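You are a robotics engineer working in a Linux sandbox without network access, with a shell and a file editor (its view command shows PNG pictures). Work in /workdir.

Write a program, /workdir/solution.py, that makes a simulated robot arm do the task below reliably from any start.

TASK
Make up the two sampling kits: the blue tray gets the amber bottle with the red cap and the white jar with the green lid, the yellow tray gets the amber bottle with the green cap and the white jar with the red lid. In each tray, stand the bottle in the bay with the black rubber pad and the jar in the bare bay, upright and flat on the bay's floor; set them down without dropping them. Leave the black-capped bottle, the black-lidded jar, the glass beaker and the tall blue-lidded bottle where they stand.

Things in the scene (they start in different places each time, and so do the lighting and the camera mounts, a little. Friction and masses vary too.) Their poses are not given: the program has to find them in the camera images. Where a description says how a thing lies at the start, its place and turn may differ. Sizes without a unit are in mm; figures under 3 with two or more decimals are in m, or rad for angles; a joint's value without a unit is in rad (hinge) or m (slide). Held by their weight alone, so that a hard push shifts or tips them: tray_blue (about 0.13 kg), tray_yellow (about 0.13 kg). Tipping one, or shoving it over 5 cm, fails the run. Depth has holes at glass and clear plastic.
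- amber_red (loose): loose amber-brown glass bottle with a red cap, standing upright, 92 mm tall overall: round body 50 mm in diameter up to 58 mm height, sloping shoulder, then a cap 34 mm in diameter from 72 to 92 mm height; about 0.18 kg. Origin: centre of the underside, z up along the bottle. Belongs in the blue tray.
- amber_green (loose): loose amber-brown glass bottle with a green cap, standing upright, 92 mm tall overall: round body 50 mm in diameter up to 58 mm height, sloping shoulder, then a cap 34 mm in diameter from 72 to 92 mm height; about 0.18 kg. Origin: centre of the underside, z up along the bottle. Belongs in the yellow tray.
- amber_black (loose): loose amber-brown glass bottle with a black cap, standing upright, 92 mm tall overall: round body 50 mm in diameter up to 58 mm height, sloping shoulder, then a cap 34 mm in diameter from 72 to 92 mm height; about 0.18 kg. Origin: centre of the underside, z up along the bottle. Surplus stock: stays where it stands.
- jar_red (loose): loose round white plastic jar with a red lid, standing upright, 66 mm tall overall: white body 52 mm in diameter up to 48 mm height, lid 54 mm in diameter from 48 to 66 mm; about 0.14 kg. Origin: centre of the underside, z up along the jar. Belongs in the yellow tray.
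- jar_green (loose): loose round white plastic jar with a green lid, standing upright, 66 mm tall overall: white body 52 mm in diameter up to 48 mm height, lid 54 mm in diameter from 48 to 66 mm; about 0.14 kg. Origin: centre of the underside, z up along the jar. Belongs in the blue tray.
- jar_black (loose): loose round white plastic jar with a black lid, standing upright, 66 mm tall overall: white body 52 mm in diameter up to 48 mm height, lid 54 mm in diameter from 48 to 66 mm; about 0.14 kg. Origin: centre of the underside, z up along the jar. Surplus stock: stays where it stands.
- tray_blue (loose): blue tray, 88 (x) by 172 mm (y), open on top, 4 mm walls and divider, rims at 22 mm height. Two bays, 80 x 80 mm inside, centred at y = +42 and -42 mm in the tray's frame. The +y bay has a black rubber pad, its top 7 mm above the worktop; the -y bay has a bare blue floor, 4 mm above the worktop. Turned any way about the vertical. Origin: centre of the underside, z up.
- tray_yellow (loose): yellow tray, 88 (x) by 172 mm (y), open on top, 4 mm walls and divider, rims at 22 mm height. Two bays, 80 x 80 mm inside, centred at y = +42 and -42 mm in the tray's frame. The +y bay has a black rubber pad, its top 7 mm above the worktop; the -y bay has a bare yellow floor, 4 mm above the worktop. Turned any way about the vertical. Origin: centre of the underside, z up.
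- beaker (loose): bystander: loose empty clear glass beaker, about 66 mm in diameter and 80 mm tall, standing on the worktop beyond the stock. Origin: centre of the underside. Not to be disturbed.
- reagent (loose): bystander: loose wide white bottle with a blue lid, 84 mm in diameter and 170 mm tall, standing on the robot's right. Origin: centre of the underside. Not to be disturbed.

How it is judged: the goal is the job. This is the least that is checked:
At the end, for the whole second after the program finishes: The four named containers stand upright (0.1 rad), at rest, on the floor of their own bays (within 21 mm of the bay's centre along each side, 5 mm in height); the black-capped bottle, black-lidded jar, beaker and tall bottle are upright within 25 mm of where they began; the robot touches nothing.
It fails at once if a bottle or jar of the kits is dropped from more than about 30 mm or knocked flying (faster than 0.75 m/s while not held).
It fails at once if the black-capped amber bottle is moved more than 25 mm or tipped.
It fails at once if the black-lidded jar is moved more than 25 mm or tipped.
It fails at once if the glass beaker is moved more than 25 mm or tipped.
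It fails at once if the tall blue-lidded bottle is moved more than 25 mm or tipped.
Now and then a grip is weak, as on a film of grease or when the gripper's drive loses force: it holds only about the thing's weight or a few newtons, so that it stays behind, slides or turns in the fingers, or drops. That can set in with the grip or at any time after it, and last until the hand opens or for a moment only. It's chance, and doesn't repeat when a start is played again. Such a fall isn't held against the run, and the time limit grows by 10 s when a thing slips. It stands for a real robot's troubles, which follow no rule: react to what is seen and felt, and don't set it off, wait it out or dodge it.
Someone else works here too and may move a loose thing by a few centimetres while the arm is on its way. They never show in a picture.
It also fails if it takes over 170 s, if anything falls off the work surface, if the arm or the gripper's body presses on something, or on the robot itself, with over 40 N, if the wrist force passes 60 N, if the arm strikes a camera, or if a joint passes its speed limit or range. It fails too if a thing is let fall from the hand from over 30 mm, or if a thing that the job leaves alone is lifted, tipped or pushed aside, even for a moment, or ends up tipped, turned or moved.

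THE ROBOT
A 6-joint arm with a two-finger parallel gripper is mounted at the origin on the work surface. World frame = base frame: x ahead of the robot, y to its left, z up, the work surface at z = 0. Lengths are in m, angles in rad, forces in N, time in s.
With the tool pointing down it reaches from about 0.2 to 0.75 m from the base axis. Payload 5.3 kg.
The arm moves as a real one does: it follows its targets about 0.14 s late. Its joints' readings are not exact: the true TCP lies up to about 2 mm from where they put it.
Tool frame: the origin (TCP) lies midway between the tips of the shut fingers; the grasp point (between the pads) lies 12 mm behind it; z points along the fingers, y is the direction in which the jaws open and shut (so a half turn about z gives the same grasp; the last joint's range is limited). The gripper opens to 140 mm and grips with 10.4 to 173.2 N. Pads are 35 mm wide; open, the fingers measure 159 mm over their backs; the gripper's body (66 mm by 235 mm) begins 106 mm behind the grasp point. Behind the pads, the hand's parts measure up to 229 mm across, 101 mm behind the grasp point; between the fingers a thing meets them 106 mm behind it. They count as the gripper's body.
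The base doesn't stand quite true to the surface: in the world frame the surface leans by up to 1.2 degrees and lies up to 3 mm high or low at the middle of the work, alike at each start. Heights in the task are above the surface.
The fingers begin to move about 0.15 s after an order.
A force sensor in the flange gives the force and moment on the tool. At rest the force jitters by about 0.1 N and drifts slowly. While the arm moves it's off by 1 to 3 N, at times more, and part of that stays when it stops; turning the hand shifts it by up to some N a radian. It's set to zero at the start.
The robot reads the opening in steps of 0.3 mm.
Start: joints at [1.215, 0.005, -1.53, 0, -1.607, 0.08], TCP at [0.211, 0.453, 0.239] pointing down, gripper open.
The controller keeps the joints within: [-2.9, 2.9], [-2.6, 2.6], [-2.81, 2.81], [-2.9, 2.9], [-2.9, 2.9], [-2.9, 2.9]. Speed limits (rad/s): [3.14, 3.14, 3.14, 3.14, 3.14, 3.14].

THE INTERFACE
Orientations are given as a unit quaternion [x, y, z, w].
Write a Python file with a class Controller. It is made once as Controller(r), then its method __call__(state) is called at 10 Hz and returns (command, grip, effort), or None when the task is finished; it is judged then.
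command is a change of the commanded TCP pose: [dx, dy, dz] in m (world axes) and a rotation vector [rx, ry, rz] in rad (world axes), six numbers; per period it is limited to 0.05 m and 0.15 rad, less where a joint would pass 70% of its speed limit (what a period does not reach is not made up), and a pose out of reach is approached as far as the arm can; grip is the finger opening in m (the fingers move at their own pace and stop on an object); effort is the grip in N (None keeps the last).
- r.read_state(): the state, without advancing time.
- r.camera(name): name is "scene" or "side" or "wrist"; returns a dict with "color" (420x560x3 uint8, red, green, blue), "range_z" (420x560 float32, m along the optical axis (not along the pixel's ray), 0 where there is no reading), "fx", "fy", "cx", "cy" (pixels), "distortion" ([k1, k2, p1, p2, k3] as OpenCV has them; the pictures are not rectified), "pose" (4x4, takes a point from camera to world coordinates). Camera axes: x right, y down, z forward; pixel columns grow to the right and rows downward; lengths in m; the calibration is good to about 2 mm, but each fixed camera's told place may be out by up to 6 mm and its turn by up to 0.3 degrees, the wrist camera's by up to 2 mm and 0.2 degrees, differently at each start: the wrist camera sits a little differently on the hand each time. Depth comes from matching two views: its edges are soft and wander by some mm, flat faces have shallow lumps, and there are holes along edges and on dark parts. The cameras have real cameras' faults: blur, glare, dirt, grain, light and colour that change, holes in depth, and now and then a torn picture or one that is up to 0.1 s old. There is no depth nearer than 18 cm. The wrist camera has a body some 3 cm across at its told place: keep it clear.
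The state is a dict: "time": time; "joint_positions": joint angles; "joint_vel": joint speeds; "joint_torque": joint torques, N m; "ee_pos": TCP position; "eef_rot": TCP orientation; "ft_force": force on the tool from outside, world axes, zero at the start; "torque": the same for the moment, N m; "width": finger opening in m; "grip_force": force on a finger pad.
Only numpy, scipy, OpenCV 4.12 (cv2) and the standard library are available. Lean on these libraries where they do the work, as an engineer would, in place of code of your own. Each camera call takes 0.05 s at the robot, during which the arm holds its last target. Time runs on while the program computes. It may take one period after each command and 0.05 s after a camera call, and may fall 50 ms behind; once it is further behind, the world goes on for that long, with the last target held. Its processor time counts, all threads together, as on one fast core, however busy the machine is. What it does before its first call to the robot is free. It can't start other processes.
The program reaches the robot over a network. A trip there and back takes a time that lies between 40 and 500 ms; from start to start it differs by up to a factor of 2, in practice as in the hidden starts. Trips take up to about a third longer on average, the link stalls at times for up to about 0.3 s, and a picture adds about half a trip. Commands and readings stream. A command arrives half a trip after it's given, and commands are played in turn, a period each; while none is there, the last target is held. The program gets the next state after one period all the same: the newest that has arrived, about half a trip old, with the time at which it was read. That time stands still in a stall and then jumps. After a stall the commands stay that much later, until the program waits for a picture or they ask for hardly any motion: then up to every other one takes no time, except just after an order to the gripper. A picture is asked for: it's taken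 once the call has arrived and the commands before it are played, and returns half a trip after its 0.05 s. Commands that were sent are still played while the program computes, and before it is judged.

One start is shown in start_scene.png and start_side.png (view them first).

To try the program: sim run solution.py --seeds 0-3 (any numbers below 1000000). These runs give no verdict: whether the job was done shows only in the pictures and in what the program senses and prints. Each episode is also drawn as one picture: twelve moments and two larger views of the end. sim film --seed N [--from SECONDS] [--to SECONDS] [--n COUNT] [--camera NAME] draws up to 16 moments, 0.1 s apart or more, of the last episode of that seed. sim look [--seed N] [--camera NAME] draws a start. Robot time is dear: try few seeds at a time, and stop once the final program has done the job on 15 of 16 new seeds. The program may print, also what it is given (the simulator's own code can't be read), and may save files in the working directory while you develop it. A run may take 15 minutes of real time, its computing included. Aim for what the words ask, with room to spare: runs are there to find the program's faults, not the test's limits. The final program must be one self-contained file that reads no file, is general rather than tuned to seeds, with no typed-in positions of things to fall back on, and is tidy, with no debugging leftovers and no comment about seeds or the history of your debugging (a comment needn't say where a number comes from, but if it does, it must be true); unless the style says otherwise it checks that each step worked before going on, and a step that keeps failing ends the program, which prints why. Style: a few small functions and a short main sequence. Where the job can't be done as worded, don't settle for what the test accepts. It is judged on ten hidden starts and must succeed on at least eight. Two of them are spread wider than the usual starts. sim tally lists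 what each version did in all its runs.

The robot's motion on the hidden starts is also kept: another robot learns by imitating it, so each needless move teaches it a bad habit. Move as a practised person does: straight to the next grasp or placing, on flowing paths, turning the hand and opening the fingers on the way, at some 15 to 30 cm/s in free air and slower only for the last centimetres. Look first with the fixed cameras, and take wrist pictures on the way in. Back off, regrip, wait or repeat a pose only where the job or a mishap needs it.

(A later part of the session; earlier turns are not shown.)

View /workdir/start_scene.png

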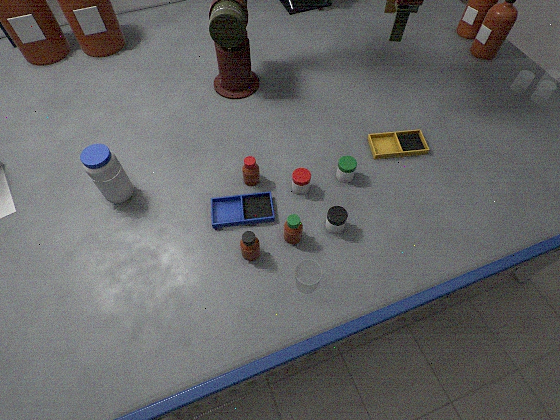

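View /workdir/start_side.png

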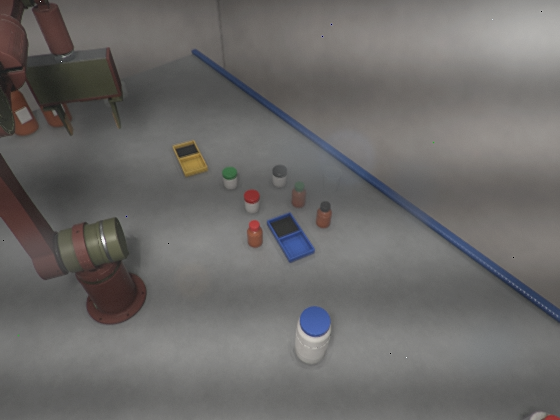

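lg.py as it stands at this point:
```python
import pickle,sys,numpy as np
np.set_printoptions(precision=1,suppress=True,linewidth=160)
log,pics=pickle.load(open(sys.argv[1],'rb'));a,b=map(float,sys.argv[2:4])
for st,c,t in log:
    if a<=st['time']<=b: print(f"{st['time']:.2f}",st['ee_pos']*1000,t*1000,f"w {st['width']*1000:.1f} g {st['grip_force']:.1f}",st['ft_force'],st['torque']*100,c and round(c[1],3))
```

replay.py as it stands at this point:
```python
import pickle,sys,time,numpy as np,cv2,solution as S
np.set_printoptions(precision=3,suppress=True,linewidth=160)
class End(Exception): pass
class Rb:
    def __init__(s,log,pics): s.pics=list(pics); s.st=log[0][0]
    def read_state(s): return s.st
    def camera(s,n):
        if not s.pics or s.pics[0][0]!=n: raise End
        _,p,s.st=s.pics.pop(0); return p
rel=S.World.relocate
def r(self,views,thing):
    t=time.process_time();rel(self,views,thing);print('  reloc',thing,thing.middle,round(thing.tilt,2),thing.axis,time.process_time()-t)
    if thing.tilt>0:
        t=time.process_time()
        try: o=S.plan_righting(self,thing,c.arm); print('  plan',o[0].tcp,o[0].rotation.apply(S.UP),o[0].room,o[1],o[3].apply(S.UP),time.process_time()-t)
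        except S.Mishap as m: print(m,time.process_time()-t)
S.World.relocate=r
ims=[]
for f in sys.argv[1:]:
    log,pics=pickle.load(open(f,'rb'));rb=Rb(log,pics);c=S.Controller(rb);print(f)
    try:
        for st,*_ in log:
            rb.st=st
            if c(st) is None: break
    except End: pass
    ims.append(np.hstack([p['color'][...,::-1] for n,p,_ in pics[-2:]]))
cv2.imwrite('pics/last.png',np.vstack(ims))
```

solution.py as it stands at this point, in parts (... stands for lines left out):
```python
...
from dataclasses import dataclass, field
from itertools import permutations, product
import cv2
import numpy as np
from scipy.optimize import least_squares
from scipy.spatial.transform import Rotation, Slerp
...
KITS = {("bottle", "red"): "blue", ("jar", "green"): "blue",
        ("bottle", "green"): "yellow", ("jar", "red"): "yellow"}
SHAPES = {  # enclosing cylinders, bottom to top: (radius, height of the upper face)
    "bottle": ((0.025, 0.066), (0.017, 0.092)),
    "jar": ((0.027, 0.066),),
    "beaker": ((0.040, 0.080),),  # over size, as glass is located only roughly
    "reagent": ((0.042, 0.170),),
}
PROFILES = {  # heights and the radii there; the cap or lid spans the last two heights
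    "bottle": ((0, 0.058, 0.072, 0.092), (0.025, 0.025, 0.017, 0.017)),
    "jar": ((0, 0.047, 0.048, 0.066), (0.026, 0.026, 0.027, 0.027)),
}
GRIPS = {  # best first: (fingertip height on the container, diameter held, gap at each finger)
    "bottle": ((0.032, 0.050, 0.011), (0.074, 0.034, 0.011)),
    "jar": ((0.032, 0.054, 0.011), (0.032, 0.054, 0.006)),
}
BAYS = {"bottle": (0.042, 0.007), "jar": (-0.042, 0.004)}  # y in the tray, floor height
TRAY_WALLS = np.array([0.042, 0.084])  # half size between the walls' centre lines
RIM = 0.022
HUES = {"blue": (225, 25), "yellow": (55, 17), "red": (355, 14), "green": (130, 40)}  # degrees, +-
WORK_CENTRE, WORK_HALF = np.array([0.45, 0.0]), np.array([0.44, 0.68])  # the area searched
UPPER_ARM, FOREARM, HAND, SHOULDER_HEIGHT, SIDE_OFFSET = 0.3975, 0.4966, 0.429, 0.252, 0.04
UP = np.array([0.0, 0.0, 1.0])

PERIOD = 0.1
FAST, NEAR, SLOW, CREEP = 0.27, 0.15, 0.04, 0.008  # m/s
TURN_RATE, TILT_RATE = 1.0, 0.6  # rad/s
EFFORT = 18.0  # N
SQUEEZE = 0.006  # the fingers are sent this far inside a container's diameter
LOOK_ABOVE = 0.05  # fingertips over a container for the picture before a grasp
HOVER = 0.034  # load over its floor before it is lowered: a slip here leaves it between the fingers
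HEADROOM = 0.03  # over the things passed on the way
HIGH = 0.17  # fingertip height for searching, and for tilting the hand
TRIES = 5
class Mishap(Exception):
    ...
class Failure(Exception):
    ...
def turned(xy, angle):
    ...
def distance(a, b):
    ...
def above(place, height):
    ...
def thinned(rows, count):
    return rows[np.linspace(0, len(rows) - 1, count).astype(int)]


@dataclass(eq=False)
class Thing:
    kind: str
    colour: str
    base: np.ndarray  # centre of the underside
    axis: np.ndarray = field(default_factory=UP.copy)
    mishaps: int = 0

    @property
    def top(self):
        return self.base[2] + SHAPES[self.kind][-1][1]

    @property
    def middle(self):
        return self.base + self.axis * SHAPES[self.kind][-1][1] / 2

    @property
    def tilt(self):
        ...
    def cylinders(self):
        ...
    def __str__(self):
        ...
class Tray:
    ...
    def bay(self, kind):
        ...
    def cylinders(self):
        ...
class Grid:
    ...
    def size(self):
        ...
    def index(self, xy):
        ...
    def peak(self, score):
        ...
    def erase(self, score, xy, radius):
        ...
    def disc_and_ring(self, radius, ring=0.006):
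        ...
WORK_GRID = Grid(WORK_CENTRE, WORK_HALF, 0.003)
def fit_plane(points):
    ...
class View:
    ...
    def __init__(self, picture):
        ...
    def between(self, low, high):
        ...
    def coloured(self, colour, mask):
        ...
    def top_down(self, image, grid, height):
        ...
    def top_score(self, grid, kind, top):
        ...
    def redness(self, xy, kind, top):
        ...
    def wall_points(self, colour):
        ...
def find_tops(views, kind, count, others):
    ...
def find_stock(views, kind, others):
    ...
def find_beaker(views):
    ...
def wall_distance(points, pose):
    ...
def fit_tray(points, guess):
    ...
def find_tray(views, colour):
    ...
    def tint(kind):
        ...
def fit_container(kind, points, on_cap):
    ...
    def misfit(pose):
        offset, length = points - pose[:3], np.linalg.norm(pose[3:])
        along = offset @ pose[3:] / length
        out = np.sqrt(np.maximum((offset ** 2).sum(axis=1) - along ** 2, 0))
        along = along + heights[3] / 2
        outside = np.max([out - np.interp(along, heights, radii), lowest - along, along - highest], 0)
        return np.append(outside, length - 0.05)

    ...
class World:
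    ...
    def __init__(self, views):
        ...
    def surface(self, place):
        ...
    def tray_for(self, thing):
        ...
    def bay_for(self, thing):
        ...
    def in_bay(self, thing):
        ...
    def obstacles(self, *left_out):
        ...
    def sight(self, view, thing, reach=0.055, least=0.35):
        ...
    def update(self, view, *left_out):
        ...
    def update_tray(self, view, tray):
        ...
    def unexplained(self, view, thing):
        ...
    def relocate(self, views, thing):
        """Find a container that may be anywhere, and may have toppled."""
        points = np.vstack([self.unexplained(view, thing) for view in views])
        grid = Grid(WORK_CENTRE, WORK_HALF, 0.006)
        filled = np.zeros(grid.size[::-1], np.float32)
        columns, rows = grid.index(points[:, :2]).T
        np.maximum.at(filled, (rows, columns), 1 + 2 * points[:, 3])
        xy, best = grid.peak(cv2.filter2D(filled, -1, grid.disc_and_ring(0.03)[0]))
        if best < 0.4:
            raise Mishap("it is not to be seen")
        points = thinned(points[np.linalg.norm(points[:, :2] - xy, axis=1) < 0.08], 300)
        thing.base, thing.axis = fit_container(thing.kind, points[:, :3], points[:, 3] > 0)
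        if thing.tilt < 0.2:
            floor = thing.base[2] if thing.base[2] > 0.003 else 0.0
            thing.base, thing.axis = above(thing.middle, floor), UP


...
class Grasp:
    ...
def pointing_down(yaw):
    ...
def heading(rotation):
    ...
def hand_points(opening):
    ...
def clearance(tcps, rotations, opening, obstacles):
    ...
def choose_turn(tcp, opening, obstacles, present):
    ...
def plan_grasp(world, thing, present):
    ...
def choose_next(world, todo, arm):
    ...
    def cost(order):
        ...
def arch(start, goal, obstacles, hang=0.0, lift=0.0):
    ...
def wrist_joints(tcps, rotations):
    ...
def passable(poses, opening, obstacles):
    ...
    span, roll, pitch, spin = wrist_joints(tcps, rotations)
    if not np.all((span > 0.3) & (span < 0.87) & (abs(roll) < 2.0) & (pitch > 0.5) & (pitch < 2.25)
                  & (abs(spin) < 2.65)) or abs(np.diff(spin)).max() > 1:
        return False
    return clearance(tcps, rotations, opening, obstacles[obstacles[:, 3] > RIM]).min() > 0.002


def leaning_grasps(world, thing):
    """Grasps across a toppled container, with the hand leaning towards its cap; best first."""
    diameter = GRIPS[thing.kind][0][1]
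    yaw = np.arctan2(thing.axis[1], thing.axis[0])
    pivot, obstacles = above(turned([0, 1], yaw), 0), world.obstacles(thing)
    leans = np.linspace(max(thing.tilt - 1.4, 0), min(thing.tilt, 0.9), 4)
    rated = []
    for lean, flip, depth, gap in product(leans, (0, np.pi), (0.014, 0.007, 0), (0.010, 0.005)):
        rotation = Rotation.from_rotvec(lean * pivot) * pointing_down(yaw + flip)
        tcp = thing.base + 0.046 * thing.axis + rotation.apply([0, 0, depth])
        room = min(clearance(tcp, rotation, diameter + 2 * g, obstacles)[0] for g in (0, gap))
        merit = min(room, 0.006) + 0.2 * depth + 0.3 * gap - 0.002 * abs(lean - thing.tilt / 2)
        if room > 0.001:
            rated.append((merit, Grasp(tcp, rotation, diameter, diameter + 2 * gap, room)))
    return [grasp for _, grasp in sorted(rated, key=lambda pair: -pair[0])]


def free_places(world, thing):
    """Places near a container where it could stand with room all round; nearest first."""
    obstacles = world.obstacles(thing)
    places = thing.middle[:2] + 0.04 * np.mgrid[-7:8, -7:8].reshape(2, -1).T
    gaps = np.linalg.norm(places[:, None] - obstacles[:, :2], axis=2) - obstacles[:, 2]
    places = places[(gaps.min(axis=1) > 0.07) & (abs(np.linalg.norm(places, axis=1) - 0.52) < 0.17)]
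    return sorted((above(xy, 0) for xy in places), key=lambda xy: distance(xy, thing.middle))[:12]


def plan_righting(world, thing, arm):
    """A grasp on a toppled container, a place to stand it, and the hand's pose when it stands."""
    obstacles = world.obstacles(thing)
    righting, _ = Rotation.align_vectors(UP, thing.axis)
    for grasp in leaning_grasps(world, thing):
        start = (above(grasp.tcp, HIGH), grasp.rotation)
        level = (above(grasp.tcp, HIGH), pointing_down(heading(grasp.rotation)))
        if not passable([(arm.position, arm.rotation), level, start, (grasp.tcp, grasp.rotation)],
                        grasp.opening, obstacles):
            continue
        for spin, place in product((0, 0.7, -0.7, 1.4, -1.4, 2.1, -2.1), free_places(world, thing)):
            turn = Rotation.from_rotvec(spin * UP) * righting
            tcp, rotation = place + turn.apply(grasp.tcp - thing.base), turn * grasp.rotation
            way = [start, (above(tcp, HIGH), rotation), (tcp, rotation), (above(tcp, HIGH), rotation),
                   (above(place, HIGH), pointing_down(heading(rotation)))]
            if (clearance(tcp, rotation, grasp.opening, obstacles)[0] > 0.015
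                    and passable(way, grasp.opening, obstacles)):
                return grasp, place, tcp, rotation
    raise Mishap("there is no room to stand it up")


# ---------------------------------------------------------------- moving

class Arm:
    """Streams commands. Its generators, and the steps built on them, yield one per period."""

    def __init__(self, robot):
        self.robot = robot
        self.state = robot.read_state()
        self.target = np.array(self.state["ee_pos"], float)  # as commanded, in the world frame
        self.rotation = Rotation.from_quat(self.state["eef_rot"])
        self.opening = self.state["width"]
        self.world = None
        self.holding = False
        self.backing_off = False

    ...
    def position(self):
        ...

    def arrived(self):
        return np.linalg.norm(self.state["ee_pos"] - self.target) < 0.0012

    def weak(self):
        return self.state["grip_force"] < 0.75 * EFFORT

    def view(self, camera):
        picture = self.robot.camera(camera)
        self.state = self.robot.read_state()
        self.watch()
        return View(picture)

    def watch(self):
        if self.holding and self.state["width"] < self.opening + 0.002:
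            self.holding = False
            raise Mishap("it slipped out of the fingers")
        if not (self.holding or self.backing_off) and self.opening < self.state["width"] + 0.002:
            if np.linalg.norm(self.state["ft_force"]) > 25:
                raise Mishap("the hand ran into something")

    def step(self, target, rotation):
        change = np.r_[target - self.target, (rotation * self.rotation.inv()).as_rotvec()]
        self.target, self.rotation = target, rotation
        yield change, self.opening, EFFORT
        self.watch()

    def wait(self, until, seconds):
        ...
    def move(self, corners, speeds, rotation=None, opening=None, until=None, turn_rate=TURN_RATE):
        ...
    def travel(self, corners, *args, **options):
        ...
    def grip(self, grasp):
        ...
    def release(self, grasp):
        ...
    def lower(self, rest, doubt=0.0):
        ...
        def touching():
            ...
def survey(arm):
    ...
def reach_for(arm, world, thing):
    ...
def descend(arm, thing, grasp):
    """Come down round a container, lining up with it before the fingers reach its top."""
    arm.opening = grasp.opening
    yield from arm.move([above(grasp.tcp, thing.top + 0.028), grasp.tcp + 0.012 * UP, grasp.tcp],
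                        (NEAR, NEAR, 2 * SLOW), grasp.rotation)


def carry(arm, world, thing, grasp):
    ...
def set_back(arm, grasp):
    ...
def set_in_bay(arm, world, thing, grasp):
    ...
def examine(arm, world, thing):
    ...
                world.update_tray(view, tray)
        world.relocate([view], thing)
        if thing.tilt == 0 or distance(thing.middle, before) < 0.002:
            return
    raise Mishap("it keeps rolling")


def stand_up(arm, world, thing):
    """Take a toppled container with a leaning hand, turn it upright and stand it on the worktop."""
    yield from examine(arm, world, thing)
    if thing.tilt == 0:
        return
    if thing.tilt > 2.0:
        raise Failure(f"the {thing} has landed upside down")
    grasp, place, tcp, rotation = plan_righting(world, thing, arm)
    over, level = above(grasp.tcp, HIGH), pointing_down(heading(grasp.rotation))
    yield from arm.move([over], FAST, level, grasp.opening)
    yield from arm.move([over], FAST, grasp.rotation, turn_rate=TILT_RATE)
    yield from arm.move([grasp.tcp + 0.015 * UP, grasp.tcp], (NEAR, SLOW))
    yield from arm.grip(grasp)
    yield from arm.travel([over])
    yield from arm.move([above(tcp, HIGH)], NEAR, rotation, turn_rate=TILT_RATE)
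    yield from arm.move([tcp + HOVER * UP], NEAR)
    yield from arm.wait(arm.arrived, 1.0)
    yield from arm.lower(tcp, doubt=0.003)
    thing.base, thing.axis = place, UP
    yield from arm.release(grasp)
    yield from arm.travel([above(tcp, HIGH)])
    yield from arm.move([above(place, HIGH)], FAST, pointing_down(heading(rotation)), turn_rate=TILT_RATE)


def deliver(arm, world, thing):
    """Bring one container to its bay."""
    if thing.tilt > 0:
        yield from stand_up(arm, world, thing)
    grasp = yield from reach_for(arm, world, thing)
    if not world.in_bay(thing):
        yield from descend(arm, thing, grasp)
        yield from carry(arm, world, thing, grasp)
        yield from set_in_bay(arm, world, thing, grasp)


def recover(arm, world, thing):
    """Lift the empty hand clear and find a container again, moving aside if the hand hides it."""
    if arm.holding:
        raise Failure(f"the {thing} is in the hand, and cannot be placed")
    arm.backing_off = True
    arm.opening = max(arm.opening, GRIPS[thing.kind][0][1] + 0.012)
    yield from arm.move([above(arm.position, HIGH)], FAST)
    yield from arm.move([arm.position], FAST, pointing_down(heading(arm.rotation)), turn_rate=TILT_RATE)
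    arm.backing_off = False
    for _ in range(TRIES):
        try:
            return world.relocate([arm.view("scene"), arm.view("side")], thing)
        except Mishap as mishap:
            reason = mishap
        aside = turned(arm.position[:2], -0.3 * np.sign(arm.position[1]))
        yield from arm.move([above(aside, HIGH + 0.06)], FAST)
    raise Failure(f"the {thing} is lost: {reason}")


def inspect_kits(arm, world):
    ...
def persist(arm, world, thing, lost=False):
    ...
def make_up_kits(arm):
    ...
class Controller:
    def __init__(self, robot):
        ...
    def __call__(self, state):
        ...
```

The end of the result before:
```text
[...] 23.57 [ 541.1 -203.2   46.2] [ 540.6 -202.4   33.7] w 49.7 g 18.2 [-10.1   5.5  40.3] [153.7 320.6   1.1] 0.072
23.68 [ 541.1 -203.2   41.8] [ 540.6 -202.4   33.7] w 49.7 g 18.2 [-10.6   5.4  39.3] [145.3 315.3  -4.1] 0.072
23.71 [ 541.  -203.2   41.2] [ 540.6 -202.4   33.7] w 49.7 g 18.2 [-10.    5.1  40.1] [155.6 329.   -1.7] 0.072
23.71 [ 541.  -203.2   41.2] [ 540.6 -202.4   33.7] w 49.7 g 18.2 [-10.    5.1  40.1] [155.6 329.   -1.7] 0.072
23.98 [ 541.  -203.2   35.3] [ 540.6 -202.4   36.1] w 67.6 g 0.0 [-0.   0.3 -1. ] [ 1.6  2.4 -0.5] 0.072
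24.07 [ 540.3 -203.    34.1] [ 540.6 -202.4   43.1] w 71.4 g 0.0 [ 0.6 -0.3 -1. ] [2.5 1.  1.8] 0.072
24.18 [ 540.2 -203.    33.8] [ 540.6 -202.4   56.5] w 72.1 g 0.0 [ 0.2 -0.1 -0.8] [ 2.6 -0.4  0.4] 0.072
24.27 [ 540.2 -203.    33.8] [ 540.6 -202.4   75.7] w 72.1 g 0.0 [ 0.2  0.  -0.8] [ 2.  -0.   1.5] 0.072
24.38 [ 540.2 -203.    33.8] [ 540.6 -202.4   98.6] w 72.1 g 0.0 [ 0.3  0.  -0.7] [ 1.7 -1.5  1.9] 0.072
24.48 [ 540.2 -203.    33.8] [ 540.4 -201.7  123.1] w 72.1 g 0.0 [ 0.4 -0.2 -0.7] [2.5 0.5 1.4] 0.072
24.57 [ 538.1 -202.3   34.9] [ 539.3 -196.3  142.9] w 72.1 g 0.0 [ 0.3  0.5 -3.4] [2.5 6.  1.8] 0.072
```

```bash
cd /workdir; python3 - <<'E'
s=open('solution.py').read()
def rep(a,b):
    global s
    assert s.count(a)==1,a
    s=s.replace(a,b)
def between(a,b,new):
    global s
    i=s.index(a);j=s.index(b,i);s=s[:i]+new+s[j:]
rep("EFFORT = 18.0  # N","EFFORT = 14.0  # N; low enough that a load set down too early slides in the fingers")
rep("0.75 * EFFORT","0.8 * EFFORT")
rep("return np.append(outside, length - 0.05)","return np.r_[outside, length - 0.05, 5 * pose[2]]  # of equal fits, the lowest is taken")
rep('''    @property
    def top(self):
        return self.base[2] + SHAPES[self.kind][-1][1]

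    @property
    def middle(self):
        return self.base + self.axis * SHAPES[self.kind][-1][1] / 2
''','''    @property
    def length(self):
        return SHAPES[self.kind][-1][1]

    @property
    def top(self):
        return self.base[2] + self.length

    @property
    def middle(self):
        return self.base + self.axis * self.length / 2
''')
rep("        if best < 0.4:\n            raise Mishap(\"it is not to be seen\")\n","        if best < 0.7:\n            raise Mishap(\"it is not to be seen\")\n        if not 0.25 < np.linalg.norm(xy) < 0.8:\n            raise Failure(f\"the {thing} has rolled out of reach\")\n")
between("def leaning_grasps","def free_places",'''def leaning_grasps(world, thing, point, yaw, leans):
    """Grasps across a container at a point of its axis, leaning towards a yaw; best first."""
    diameter = GRIPS[thing.kind][0][1]
    pivot, obstacles = above(turned([0, 1], yaw), 0), world.obstacles(thing)
    rated = []
    for lean, flip, depth, gap in product(leans, (0, np.pi), (0.014, 0.007, 0), (0.010, 0.005)):
        rotation = Rotation.from_rotvec(lean * pivot) * pointing_down(yaw + flip)
        tcp = point + rotation.apply([0, 0, depth])
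        room = min(clearance(tcp, rotation, diameter + 2 * g, obstacles)[0] for g in (0, gap))
        merit = min(room, 0.006) + 0.2 * depth + 0.3 * gap - 0.002 * abs(lean - np.pi / 4)
        if room > 0.001:
            rated.append((merit, Grasp(tcp, rotation, diameter, diameter + 2 * gap, room)))
    return [grasp for _, grasp in sorted(rated, key=lambda pair: -pair[0])]


def regrasps(world, thing):
    """Ways to get a toppled container nearer to standing, best first: (grasp, axis afterwards)."""
    if thing.tilt > 2.4:  # upside down: lay it on its side
        for yaw in np.arange(8) * np.pi / 4:
            for grasp in leaning_grasps(world, thing, thing.base + 0.02 * thing.axis, yaw, [0.9]):
                yield grasp, above(turned([1, 0], yaw), 0)
        return
    yaw = np.arctan2(thing.axis[1], thing.axis[0])
    leans = np.linspace(max(thing.tilt - 1.4, 0), min(thing.tilt, 0.9), 4)
    for grasp in leaning_grasps(world, thing, thing.base + 0.046 * thing.axis, yaw, leans):
        yield grasp, UP
    for side, depth in product((-1, 1), (0.012, -0.002)):  # hemmed in: move it by its two ends
        tcp, opening = thing.middle - depth * UP, thing.length + 0.016
        rotation = (Rotation.from_euler("ZY", (yaw, thing.tilt - np.pi / 2))
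                    * pointing_down(side * np.pi / 2))
        room = clearance(tcp, rotation, opening, world.obstacles(thing))[0]
        if room > 0.001:
            yield Grasp(tcp, rotation, thing.length, opening, room), above(turned([1, 0], yaw), 0)


''')
between("def plan_righting","# ---------------------------------------------------------------- moving",'''def plan_righting(world, thing, arm):
    """A grasp on a toppled container, the hand's pose to let go at, and the container then."""
    obstacles = world.obstacles(thing)
    for grasp, axis in regrasps(world, thing):
        start = (above(grasp.tcp, HIGH), grasp.rotation)
        level = (above(grasp.tcp, HIGH), pointing_down(heading(grasp.rotation)))
        if not passable([(arm.position, arm.rotation), level, start, (grasp.tcp, grasp.rotation)],
                        grasp.opening, obstacles):
            continue
        righting, _ = Rotation.align_vectors(axis, thing.axis)
        height = thing.length / 2 if axis[2] else SHAPES[thing.kind][0][0]
        for spin, place in product((0, 0.7, -0.7, 1.4, -1.4, 2.1, -2.1), free_places(world, thing)):
            turn, middle = Rotation.from_rotvec(spin * UP) * righting, above(place, height)
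            tcp, rotation = middle + turn.apply(grasp.tcp - thing.middle), turn * grasp.rotation
            way = [start, (above(tcp, HIGH), rotation), (tcp, rotation), (above(tcp, HIGH), rotation),
                   (above(place, HIGH), pointing_down(heading(rotation)))]
            if clearance(tcp, rotation, grasp.opening, obstacles)[0] < 0.005:
                continue
            if passable(way, grasp.opening, obstacles):
                axis = UP if axis[2] else turn.apply(thing.axis)
                return grasp, (tcp, rotation), (middle - axis * thing.length / 2, axis)
    raise Failure(f"there is no room to stand the {thing} up again")


''')
between("def stand_up","def deliver",'''def turn_over(arm, world, thing):
    """Take a toppled container with a leaning hand, turn it, and put it down in a free place."""
    grasp, (tcp, rotation), result = plan_righting(world, thing, arm)
    over, level = above(grasp.tcp, HIGH), pointing_down(heading(grasp.rotation))
    yield from arm.move([over], FAST, level, grasp.opening)
    yield from arm.move([over], FAST, grasp.rotation, turn_rate=TILT_RATE)
    yield from arm.move([grasp.tcp + 0.015 * UP, grasp.tcp], (NEAR, SLOW))
    yield from arm.grip(grasp)
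    yield from arm.travel([over])
    yield from arm.move([above(tcp, HIGH)], NEAR, rotation, turn_rate=TILT_RATE)
    yield from arm.move([tcp + HOVER * UP], NEAR)
    yield from arm.wait(arm.arrived, 1.0)
    yield from arm.lower(tcp, doubt=0.003)
    thing.base, thing.axis = result
    yield from arm.release(grasp)
    yield from arm.travel([above(tcp, HIGH)])
    level = pointing_down(heading(rotation))
    yield from arm.move([above(thing.middle, HIGH)], FAST, level, turn_rate=TILT_RATE)


def stand_up(arm, world, thing):
    """Get a container upright, if it has toppled."""
    for _ in range(TRIES):
        if thing.tilt > 0:
            yield from examine(arm, world, thing)
        if thing.tilt == 0:
            return
        yield from turn_over(arm, world, thing)
    raise Failure(f"the {thing} could not be stood up again")


''')
rep("    if thing.tilt > 0:\n        yield from stand_up(arm, world, thing)\n    grasp","    yield from stand_up(arm, world, thing)\n    grasp")
open('solution.py','w').write(s)
r=open('replay.py').read().replace("o[1],o[3].apply(S.UP)","o[1][0],o[1][1].apply(S.UP),o[2]").replace("except S.Mishap","except S.Failure").replace("    except End","    except End");open('replay.py','w').write(r)
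r=open('inj.txt').read().replace("np.round(o[1] * 1000), np.round(o[3].apply(UP), 2)","np.round(o[1][0] * 1000), np.round(o[1][1].apply(UP), 2), np.round(o[2][1],2)").replace("s.rng.integers(9, 19)","s.rng.integers(8, 14)").replace("len(s.done) < 2 and s.rng.random() < 0.7","len(s.done) < 2");open('inj.txt','w').write(r)
E
sed -i 's/^EFFORT = 14.0/EFFORT = 14.0/' solution.py
cat > t3.py <<'E'
import pickle,time,numpy as np,solution as S
np.set_printoptions(precision=3,suppress=True,linewidth=160)
for f,name in (('17996108','green jar'),('17996456','red bottle'),('17915281','red jar'),('17912369','red bottle')):
    log,pics=pickle.load(open(f'data/r_{f}.pkl','rb'))
    w=S.World([S.View(pics[k][1]) for k in(0,1)]);th=[t for t in w.kit if str(t)==name][0]
    for t in w.kit:
        if (f,str(t)) in(('17996108','red bottle'),('17996456','red jar'),('17915281','green jar')): t.base=w.bay_for(t)
    k0=[i for i,p in enumerate(pics) if p[0]=='scene'][1]
    for i in range(k0,len(pics)):
        n=pics[i][0]
        if n=='side':continue
        vs=[S.View(pics[j][1]) for j in((i,i+1) if n=='scene' else (i,))]
        try:
            if n=='wrist':
                w.update(vs[0],th);[w.update_tray(vs[0],t) for t in w.trays.values() if S.distance(t.pose,th.middle)<.13]
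            w.relocate(vs,th);print(f,n,th.middle,round(th.tilt,2))
        except Exception as e: print(f,n,e)
    class A: position=S.above(th.middle,S.HIGH); rotation=S.Rotation.from_quat(log[-1][0]['eef_rot'])
    for k in range(3):
        if th.tilt==0:break
        t=time.process_time();g,(tcp,rot),res=S.plan_righting(w,th,A);print('  plan',g.tcp,g.rotation.apply(S.UP),g.diameter,round(g.room,3),'->',tcp,rot.apply(S.UP),res,round(time.process_time()-t,2))
        th.base,th.axis=res;A.position=S.above(th.middle,S.HIGH);A.rotation=S.pointing_down(S.heading(rot))
E
python3 t3.py
```

```text
17996108 scene [ 0.356 -0.325  0.031] 3.13
17996108 wrist [ 0.35  -0.333  0.033] 3.11
17996108 scene [ 0.356 -0.325  0.033] 3.13
17996108 wrist [ 0.35  -0.333  0.033] 3.14
17996108 scene [ 0.355 -0.326  0.032] 3.14
17996108 wrist [ 0.351 -0.333  0.033] 3.14
17996108 wrist [ 0.35  -0.332  0.033] 3.13
17996108 wrist [ 0.351 -0.333  0.033] 3.12
17996108 scene [ 0.355 -0.327  0.032] 3.08
17996108 wrist [ 0.35  -0.333  0.033] 3.13
  plan [ 0.345 -0.333  0.041] [-0.783 -0.    -0.622] 0.054 0.013 -> [ 0.341 -0.333  0.022] [ 0.629  0.001 -0.778] (array([ 0.317, -0.333,  0.027]), array([ 1., -0.,  0.])) 0.04
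  plan [ 0.358 -0.333  0.023] [-0.783 -0.    -0.622] 0.054 0.009 -> [ 0.354 -0.333  0.041] [ 0.622 -0.    -0.783] (array([ 0.35 , -0.333,  0.   ]), array([0., 0., 1.])) 0.03
17996456 scene [0.611 0.184 0.024] 1.6
17996456 wrist [0.613 0.186 0.025] 1.57
17996456 wrist [0.614 0.186 0.025] 1.57
17996456 scene [0.611 0.186 0.025] 1.53
17996456 wrist [0.613 0.186 0.025] 1.56
17996456 wrist [0.614 0.186 0.025] 1.57
17996456 scene [0.607 0.187 0.027] 1.32
17996456 wrist [0.614 0.186 0.025] 1.57
17996456 wrist [0.615 0.186 0.025] 1.57
17996456 scene [0.612 0.186 0.024] 1.6
17996456 wrist [0.615 0.186 0.025] 1.56
17996456 wrist [0.614 0.186 0.025] 1.57
  plan [0.614 0.186 0.013] [ 0.004  0.001 -1.   ] 0.092 0.013 -> [0.534 0.106 0.013] [-0. -0. -1.] (array([0.49 , 0.092, 0.025]), array([ 0.953,  0.302, -0.   ])) 0.03
  plan [0.532 0.106 0.011] [-0.162 -0.051 -0.985] 0.05 0.008 -> [0.54  0.094 0.044] [ 0.453 -0.875 -0.17 ] (array([0.534, 0.106, 0.   ]), array([0., 0., 1.])) 0.05
17915281 scene [0.701 0.033 0.025] 1.56
  plan [0.71  0.028 0.011] [-0.136  0.079 -0.988] 0.054 0.009 -> [0.666 0.18  0.044] [ 0.331 -0.928 -0.17 ] (array([0.661, 0.193, 0.   ]), array([0., 0., 1.])) 0.04
17912369 scene [ 0.124 -0.499  0.023] 1.6
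  plan [ 0.127 -0.502  0.018] [ 0.482 -0.388 -0.785] 0.05 0.007 -> [ 0.08  -0.455  0.042] [-0.627  0.505 -0.594] (array([ 0.084, -0.459,  0.   ]), array([0., 0., 1.])) 0.06
```

```bash
cd /workdir; python3 - <<'E'
s=open('solution.py').read()
def rep(a,b):
    global s
    assert s.count(a)==1,a
    s=s.replace(a,b)
rep("        self.backing_off = False\n","")
rep("    arm.backing_off = True\n","")
rep("    arm.backing_off = False\n","")
rep('''        if not (self.holding or self.backing_off) and self.opening < self.state["width"] + 0.002:
            if np.linalg.norm(self.state["ft_force"]) > 25:
                raise Mishap("the hand ran into something")
''','')
s=s.replace("self.watch()","self.check_load()").replace("def watch(self):","def check_load(self):")
rep('''    def view(self, camera):''','''    def bumped(self):
        return np.linalg.norm(self.state["ft_force"]) > 15

    def view(self, camera):''')
rep('''    yield from arm.move([above(grasp.tcp, thing.top + 0.028), grasp.tcp + 0.012 * UP, grasp.tcp],
                        (NEAR, NEAR, 2 * SLOW), grasp.rotation)
''','''    corners = [above(grasp.tcp, thing.top + 0.028), grasp.tcp + 0.012 * UP, grasp.tcp]
    if not (yield from arm.move(corners, (NEAR, NEAR, 2 * SLOW), grasp.rotation, until=arm.bumped)):
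        raise Mishap("the fingers ran into something")
''')
rep('''    yield from arm.move([grasp.tcp + 0.015 * UP, grasp.tcp], (NEAR, SLOW))
''','''    if not (yield from arm.move([grasp.tcp + 0.02 * UP, grasp.tcp], (NEAR, SLOW), until=arm.bumped)):
        raise Mishap("the fingers ran into something")
''')
open('solution.py','w').write(s)
E
cat solution.py rec.txt inj.txt > drop.py; sim run drop.py --seeds 14-19
```

```text
seed 14: ran (85.23 s, 1.0 s of it while the program computed)
  peaks (forces smoothed over 0.04 s; joint_speed as a share of its limit): {'wrist_N': 32.43, 'joint_speed': 0.32}
  printed:
    INJECT 6.1 [0.597 0.058 0.154]
    red jar: it slipped out of the fingers
      reloc 2 red jar [601. 148.  25.] 1.59 -1.16
      reloc 1 red jar [606. 143.  26.] 1.55 -1.18
      reloc 1 red jar [606. 144.  26.] 1.55 -1.17
      right 10.4 cpu 0.03 [609. 137.  13.] z [-0.15  0.36 -0.92] 0.006 to [611. 132.  40.] [ 0.36 -0.84 -0.41] [0. 0. 1.]
    INJECT 37.2 [0.616 0.016 0.152]
    red bottle: it slipped out of the fingers
      reloc 2 red bottle [499. -30.  24.] 1.55 -2.61
      reloc 1 red bottle [500. -26.  24.] 1.57 -2.96
      reloc 1 red bottle [499. -26.  25.] 1.57 -2.95
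      right 41.6 cpu 0.13 [499. -26.  25.] z [ 0.39  0.07 -0.92] 0.006 to [539. -66.  46.] [ 0.01 -0.92 -0.4 ] [0. 0. 1.]
    green bottle: the grip faded; gripping again
    Both kits are made up.
    /workdir/data/r_18169813.pkl
seed 15: ran (88.09 s, 0.95 s of it while the program computed)
  peaks (forces smoothed over 0.04 s; joint_speed as a share of its limit): {'wrist_N': 22.84, 'joint_speed': 0.33}
  printed:
    INJECT 5.5 [ 0.476 -0.021  0.128]
    red bottle: it slipped out of the fingers
      reloc 2 red bottle [ 558. -113.   24.] 1.53 -0.98
      reloc 1 red bottle [ 556. -115.   25.] 1.58 -0.94
      reloc 1 red bottle [ 554. -113.   25.] 1.57 -0.94
      right 9.6 cpu 0.06 [ 553. -111.   11.] z [-0.1   0.14 -0.99] 0.008 to [ 400. -181.   44.] [ 0.4   0.9  -0.17] [0. 0. 1.]
    red bottle: the grip faded; gripping again
    INJECT 41.5 [0.534 0.142 0.128]
    red jar: it slipped out of the fingers
      reloc 2 red jar [542. 256.  40.] 2.08 -1.58
      reloc 1 red jar [539. 257.  41.] 2.0 -1.52
      reloc 1 red jar [538. 257.  41.] 2.01 -1.53
      right 45.6 cpu 0.04 [539. 245.  36.] z [-0.03  0.57 -0.82] 0.004 to [538. 377.  46.] [ 0.67 -0.72 -0.17] [0. 0. 1.]
    Both kits are made up.
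    /workdir/data/r_18173236.pkl
seed 16: ran (12.67 s, 0.52 s of it while the program computed)
  peaks (forces smoothed over 0.04 s; joint_speed as a share of its limit): {'wrist_N': 4.88, 'joint_speed': 0.23}; upsets: ['amber_red was moved 20 mm at 2.8 s']
  printed:
    INJECT 6.2 [0.667 0.05  0.128]
    red jar: it slipped out of the fingers
      reloc 2 red jar [601. 103.  26.] 1.54 3.08
      reloc 1 red jar [602. 100.  26.] 1.55 2.85
      reloc 1 red jar [600. 101.  26.] 1.55 2.87
    Stopped: there is no room to stand the red jar up again
    /workdir/data/r_18133230.pkl
seed 17: ran (40.72 s, 0.31 s of it while the program computed)
  peaks (forces smoothed over 0.04 s; joint_speed as a share of its limit): {'wrist_N': 11.08, 'joint_speed': 0.32}
  printed:
    green bottle: it slipped out of the fingers
      reloc 2 green bottle [399. 144.  46.] 0.0 0.0
    red jar: the grip faded; gripping again
    Both kits are made up.
    /workdir/data/r_18153211.pkl
seed 18: ran (41.53 s, 0.44 s of it while the program computed)
  peaks (forces smoothed over 0.04 s; joint_speed as a share of its limit): {'wrist_N': 6.42, 'joint_speed': 0.26}; upsets: ['amber_red was moved 35 mm at 4.5 s']
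  printed:
    green bottle: it slipped out of the fingers
      reloc 2 green bottle [507. -18.  46.] 0.0 0.0
    INJECT 19.9 [ 0.631 -0.177  0.159]
    red jar: it slipped out of the fingers
      reloc 2 red jar [ 619. -192.   33.] 0.0 0.0
    Both kits are made up.
    /workdir/data/r_18163207.pkl
seed 19: ran (86.19 s, 0.78 s of it while the program computed)
  peaks (forces smoothed over 0.04 s; joint_speed as a share of its limit): {'wrist_N': 26.04, 'joint_speed': 0.33}
  printed:
    INJECT 5.7 [0.459 0.165 0.122]
    green bottle: it slipped out of the fingers
      reloc 2 green bottle [481.  89.  23.] 1.59 -1.4
      reloc 1 green bottle [482.  88.  24.] 1.58 -1.34
      right 10.6 cpu 0.03 [481.  90.  11.] z [-0.04  0.17 -0.98] 0.008 to [485.  75.  44.] [ 0.22 -0.96 -0.17] [0. 0. 1.]
    INJECT 38.7 [0.568 0.189 0.161]
    red jar: it slipped out of the fingers
      reloc 2 red jar [639. 228.  24.] 1.54 0.02
      reloc 1 red jar [643. 227.  26.] 1.55 0.04
      reloc 1 red jar [643. 227.  26.] 1.55 0.05
      right 44.1 cpu 0.05 [654. 228.  13.] z [-0.15 -0.01 -0.99] 0.01 to [614. 299.  44.] [ 0.78 -0.6  -0.17] [0. 0. 1.]
    Both kits are made up.
    /workdir/data/r_18198346.pkl
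seed 14 drawn, picture: /workdir/pics/film_28_14.png
seed 15 drawn, picture: /workdir/pics/film_28_15.png
seed 16 drawn, picture: /workdir/pics/film_28_16.png
seed 17 drawn, picture: /workdir/pics/film_28_17.png
seed 18 drawn, picture: /workdir/pics/film_28_18.png
seed 19 drawn, picture: /workdir/pics/film_28_19.png
6 run
```

```bash
cd /workdir; python3 lg.py data/r_18153211.pkl 3.8 7.5; echo; python3 lg.py data/r_18163207.pkl 4.5 8; sim film --seed 15 --from 10 --to 26 --n 16 --camera side
```

View /workdir/pics/film_28_16.png

View /workdir/pics/film_28_15.png

```text
3.84 [400.2 145.1  55.9] [400. 145.  33.] w 72.1 g 0.0 [ 1.9 -0.   0.5] [-4.   4.9  4.1] 0.072
3.95 [400.1 145.   45.1] [400. 145.  33.] w 72.1 g 0.0 [ 1.5  0.1 -0.3] [-3.2  1.3  3.1] 0.044
4.05 [400.1 145.   38.4] [400. 145.  33.] w 72.1 g 0.0 [ 0.9 -0.2 -1.5] [-0.6  3.1  1.7] 0.044
4.14 [400.1 145.1  35.2] [400. 145.  33.] w 72.1 g 0.0 [ 0.1 -0.5 -0.5] [ 0.5  0.5 -1.7] 0.044
4.25 [400.3 145.1  33.9] [400. 145.  33.] w 72.1 g 0.0 [ 0.6 -0.1  0.9] [-2.4  0.4  1.2] 0.044
4.35 [400.4 145.2  33.7] [400. 145.  33.] w 53.8 g 0.0 [ 0.7 -0.2  0.9] [-1.8 -1.8  0.3] 0.044
4.44 [400.4 145.2  33.7] [400.  145.   35.4] w 49.7 g 14.0 [ 0.7 -0.5  2.4] [-2.4  6.8  1.5] 0.044
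4.54 [400.4 145.2  33.7] [400.  145.   42.7] w 49.7 g 14.0 [ 0.6 -0.4  2.4] [-5.   6.5 -0.7] 0.044
4.63 [400.4 145.2  33.7] [400.  145.   56.6] w 49.7 g 14.0 [ 0.4 -0.3  1.5] [ 0.5  5.7 -0.1] 0.044
4.74 [400.4 145.2  33.7] [400.  145.   76.7] w 49.7 g 14.0 [ 0.4 -0.3  1.4] [ 1.8  6.9 -0.2] 0.044
4.85 [400.  145.   33.7] [400.  145.  100.6] w 49.7 g 14.0 [3.3 0.5 0.4] [  8.1 -32.6   1.7] 0.044
4.95 [396.8 143.5  39.2] [400.8 143.4 124.8] w 49.7 g 14.0 [-0.3  1.2 -2.8] [-7.6  8.6  1.4] 0.044
5.05 [397.7 143.9  54.4] [404.1 136.2 142.9] w 49.0 g 13.9 [ 1.3 -0.  -1.7] [-0.1 -0.7 -0. ] 0.044
5.14 [398.6 144.4  72.8] [404.1 136.2 145.2] w 44.9 g 0.0 [ 0.1  0.5 -0.6] [0.6 0.6 3.9] 0.062
5.25 [399.3 144.7  97.7] [404.1 136.2 152.2] w 44.2 g 0.0 [ 1.  -0.2  0.5] [ 2.9 -0.5 -0.3] 0.062
5.34 [400.5 143.6 118.5] [404.1 136.2 161.6] w 44.2 g 0.0 [-0.1  1.7  1.8] [ 8.9  0.8 -1.1] 0.062
5.45 [402.7 140.1 135.6] [404.1 136.2 168.6] w 44.2 g 0.0 [ 0.6 -0.1  2.8] [-6.1 -8.5 -1.2] 0.062
5.53 [402.9 138.5 142.1] [404.1 136.2 170.9] w 53.8 g 0.0 [ 0.1  0.6 -0.2] [-2.1 -0.3  1.5] 0.062
5.63 [403.1 137.5 150. ] [404.1 136.2 170.9] w 61.1 g 0.0 [ 0.7  0.1 -0.2] [-4.2  2.7  2.6] 0.062
5.73 [403.7 137.  159.2] [404.1 136.2 170.9] w 61.8 g 0.0 [0.9 1.  0.6] [-5.5  1.1  5.5] 0.062
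5.84 [404.2 136.7 167.1] [404.1 136.2 170.9] w 62.1 g 0.0 [0.1 1.  0.7] [-4.4 -0.3  2.6] 0.062
5.92 [404.4 136.5 170. ] [404.1 136.2 170.9] w 62.1 g 0.0 [0.4 0.2 1.1] [-3.3  1.2  1.1] 0.062
5.92 [404.4 136.5 170. ] [403.3 137.3 168.9] w 62.1 g 0.0 [0.4 0.2 1.1] [-3.3  1.2  1.1] 0.062
6.87 [404.1 136.7 171.3] [401.5 139.9 162.2] w 62.1 g 0.0 [0.1 0.9 0.3] [-4.9  0.7  2.9] 0.062
6.97 [404.1 136.7 171.3] [399.7 142.6 152.9] w 62.1 g 0.0 [0.3 0.9 0.3] [-4.7  1.2  2.5] 0.072
7.08 [404.1 136.7 171.3] [398.7 144.1 145.6] w 62.1 g 0.0 [0.2 0.6 0.4] [-5.5  0.6  3.8] 0.072
7.17 [403.7 136.9 171.1] [398.6 144.2 143. ] w 62.1 g 0.0 [1.  0.1 2.2] [-6.8 -7.4  2.7] 0.072
7.27 [402.6 138.7 166.1] [398.6 144.2 140.8] w 62.1 g 0.0 [-0.3  0.7  0.5] [-5.4 -1.9  2.7] 0.072

4.59 [509.  -23.4 114.1] [506.5 -24.5  46.1] w 72.1 g 0.0 [1.5 0.8 0.7] [-1.1  1.4 -2.9] 0.072
4.71 [507.7 -24.2  97.5] [506.5 -24.5  37.3] w 72.1 g 0.0 [0.5 0.2 0.1] [-2.3  2.  -0.7] 0.072
4.78 [507.3 -24.4  86.3] [506.5 -24.5  32.8] w 72.1 g 0.0 [ 0.4 -0.8 -0.8] [-0.5  2.7 -1.2] 0.072
4.89 [507.  -24.4  70.3] [506.5 -24.5  31.5] w 72.1 g 0.0 [1.6 0.6 0.3] [-0.2  2.  -4. ] 0.072
5.01 [506.7 -24.5  54.7] [506.5 -24.5  31.5] w 72.1 g 0.0 [ 0.8  0.8 -1. ] [-0.9 -0.1 -2.3] 0.044
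5.11 [506.6 -24.5  44.7] [506.5 -24.5  31.5] w 72.1 g 0.0 [-0.2 -0.2 -0.6] [0.6 1.9 0.4] 0.044
5.20 [506.6 -24.5  38. ] [506.5 -24.5  31.5] w 72.1 g 0.0 [ 0.9 -0.1 -0.4] [-0.1  1.2  1.2] 0.044
5.29 [506.6 -24.5  34.1] [506.5 -24.5  31.5] w 72.1 g 0.0 [ 1.3 -0.1 -0.6] [ 1.   3.8 -1.7] 0.044
5.41 [506.7 -24.5  32.4] [506.5 -24.5  31.5] w 72.1 g 0.0 [ 1.4 -0.1 -0.2] [-1.  -0.4  0.4] 0.044
5.51 [506.9 -24.5  32.2] [506.5 -24.5  31.5] w 53.8 g 0.0 [ 1.3 -0.4 -0. ] [ 0.9  0.6 -0.2] 0.044
5.60 [506.9 -24.5  32.2] [506.5 -24.5  33.9] w 49.7 g 14.0 [ 1.8 -0.3  0.7] [ 0.6 -3.3 -0.8] 0.044
5.68 [506.9 -24.5  32.2] [506.5 -24.5  41.1] w 49.7 g 14.0 [ 1.5 -0.3  0.8] [ 2.5 -2.2  0.5] 0.044
5.81 [506.8 -24.4  32.2] [506.5 -24.5  54.9] w 49.7 g 14.0 [0.9 0.1 0.1] [7.8 6.3 1.4] 0.044
5.90 [506.8 -24.4  32.2] [506.5 -24.5  74.8] w 49.7 g 14.0 [ 1.   0.2 -0.1] [8.8 7.2 1.3] 0.044
6.01 [506.8 -24.5  32.2] [506.9 -26.1  96.9] w 49.7 g 14.0 [0.8 0.1 0.1] [ 8.   7.1 -0.4] 0.044
6.11 [506.1 -24.5  32.3] [508.7 -33.6 115. ] w 49.7 g 14.0 [ 2.   0.2 -1.8] [  2.4 -16.7   1.7] 0.044
6.20 [502.8 -24.6  37.6] [512.4 -49.5 124.5] w 49.7 g 14.0 [-0.1  0.7 -4.8] [ 0.2  4.6 -2.4] 0.044
6.31 [503.8 -24.5  54.9] [517.8 -72.2 127. ] w 48.3 g 1.0 [-0.6  1.8 -0.7] [27.2 23.1 -2.7] 0.044
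6.39 [505.  -24.9  71.8] [517.8 -72.2 130.5] w 44.9 g 0.0 [ 0.   1.1 -1.1] [ 2.8 -3.  -4.9] 0.062
6.51 [506.8 -28.6  95.8] [517.8 -72.2 141. ] w 44.2 g 0.0 [0.4 2.3 0.8] [14.6  5.  -3.7] 0.062
6.61 [509.6 -38.2 111.7] [517.8 -72.2 155. ] w 44.2 g 0.0 [ 1.1  2.2 -0.8] [21.4  3.7 -4.7] 0.062
6.68 [513.3 -50.4 121.6] [517.8 -72.2 165.5] w 44.2 g 0.0 [0.4 2.2 4.5] [13.6  9.9 -0. ] 0.062
6.79 [517.5 -66.5 128.8] [517.8 -72.2 169. ] w 44.2 g 0.0 [ 1.8 -0.5  0. ] [-23.7  -6.5  -4.2] 0.062
6.90 [517.6 -71.3 134.8] [517.8 -72.2 169. ] w 57.3 g 0.0 [ 0.5 -0.1 -1.5] [-8.1  2.3 -4. ] 0.062
7.00 [517.5 -72.1 143.8] [517.8 -72.2 169. ] w 61.4 g 0.0 [ 0.2  0.4 -0.5] [-2.1  2.1 -3.4] 0.062
7.09 [517.6 -72.1 153.3] [517.8 -72.2 169. ] w 61.8 g 0.0 [0.5 0.2 0.2] [-0.4  1.9 -0.7] 0.062
7.20 [517.7 -72.1 161.9] [517.8 -72.2 169. ] w 62.1 g 0.0 [0.4 1.  1.2] [ 0.7 -0.9 -2. ] 0.062
7.30 [517.8 -71.8 166. ] [517.1 -68.5 168.3] w 62.1 g 0.0 [0.3 0.2 0.6] [-0.3 -2.3 -1.4] 0.062
picture: /workdir/pics/part_2_15.png
```

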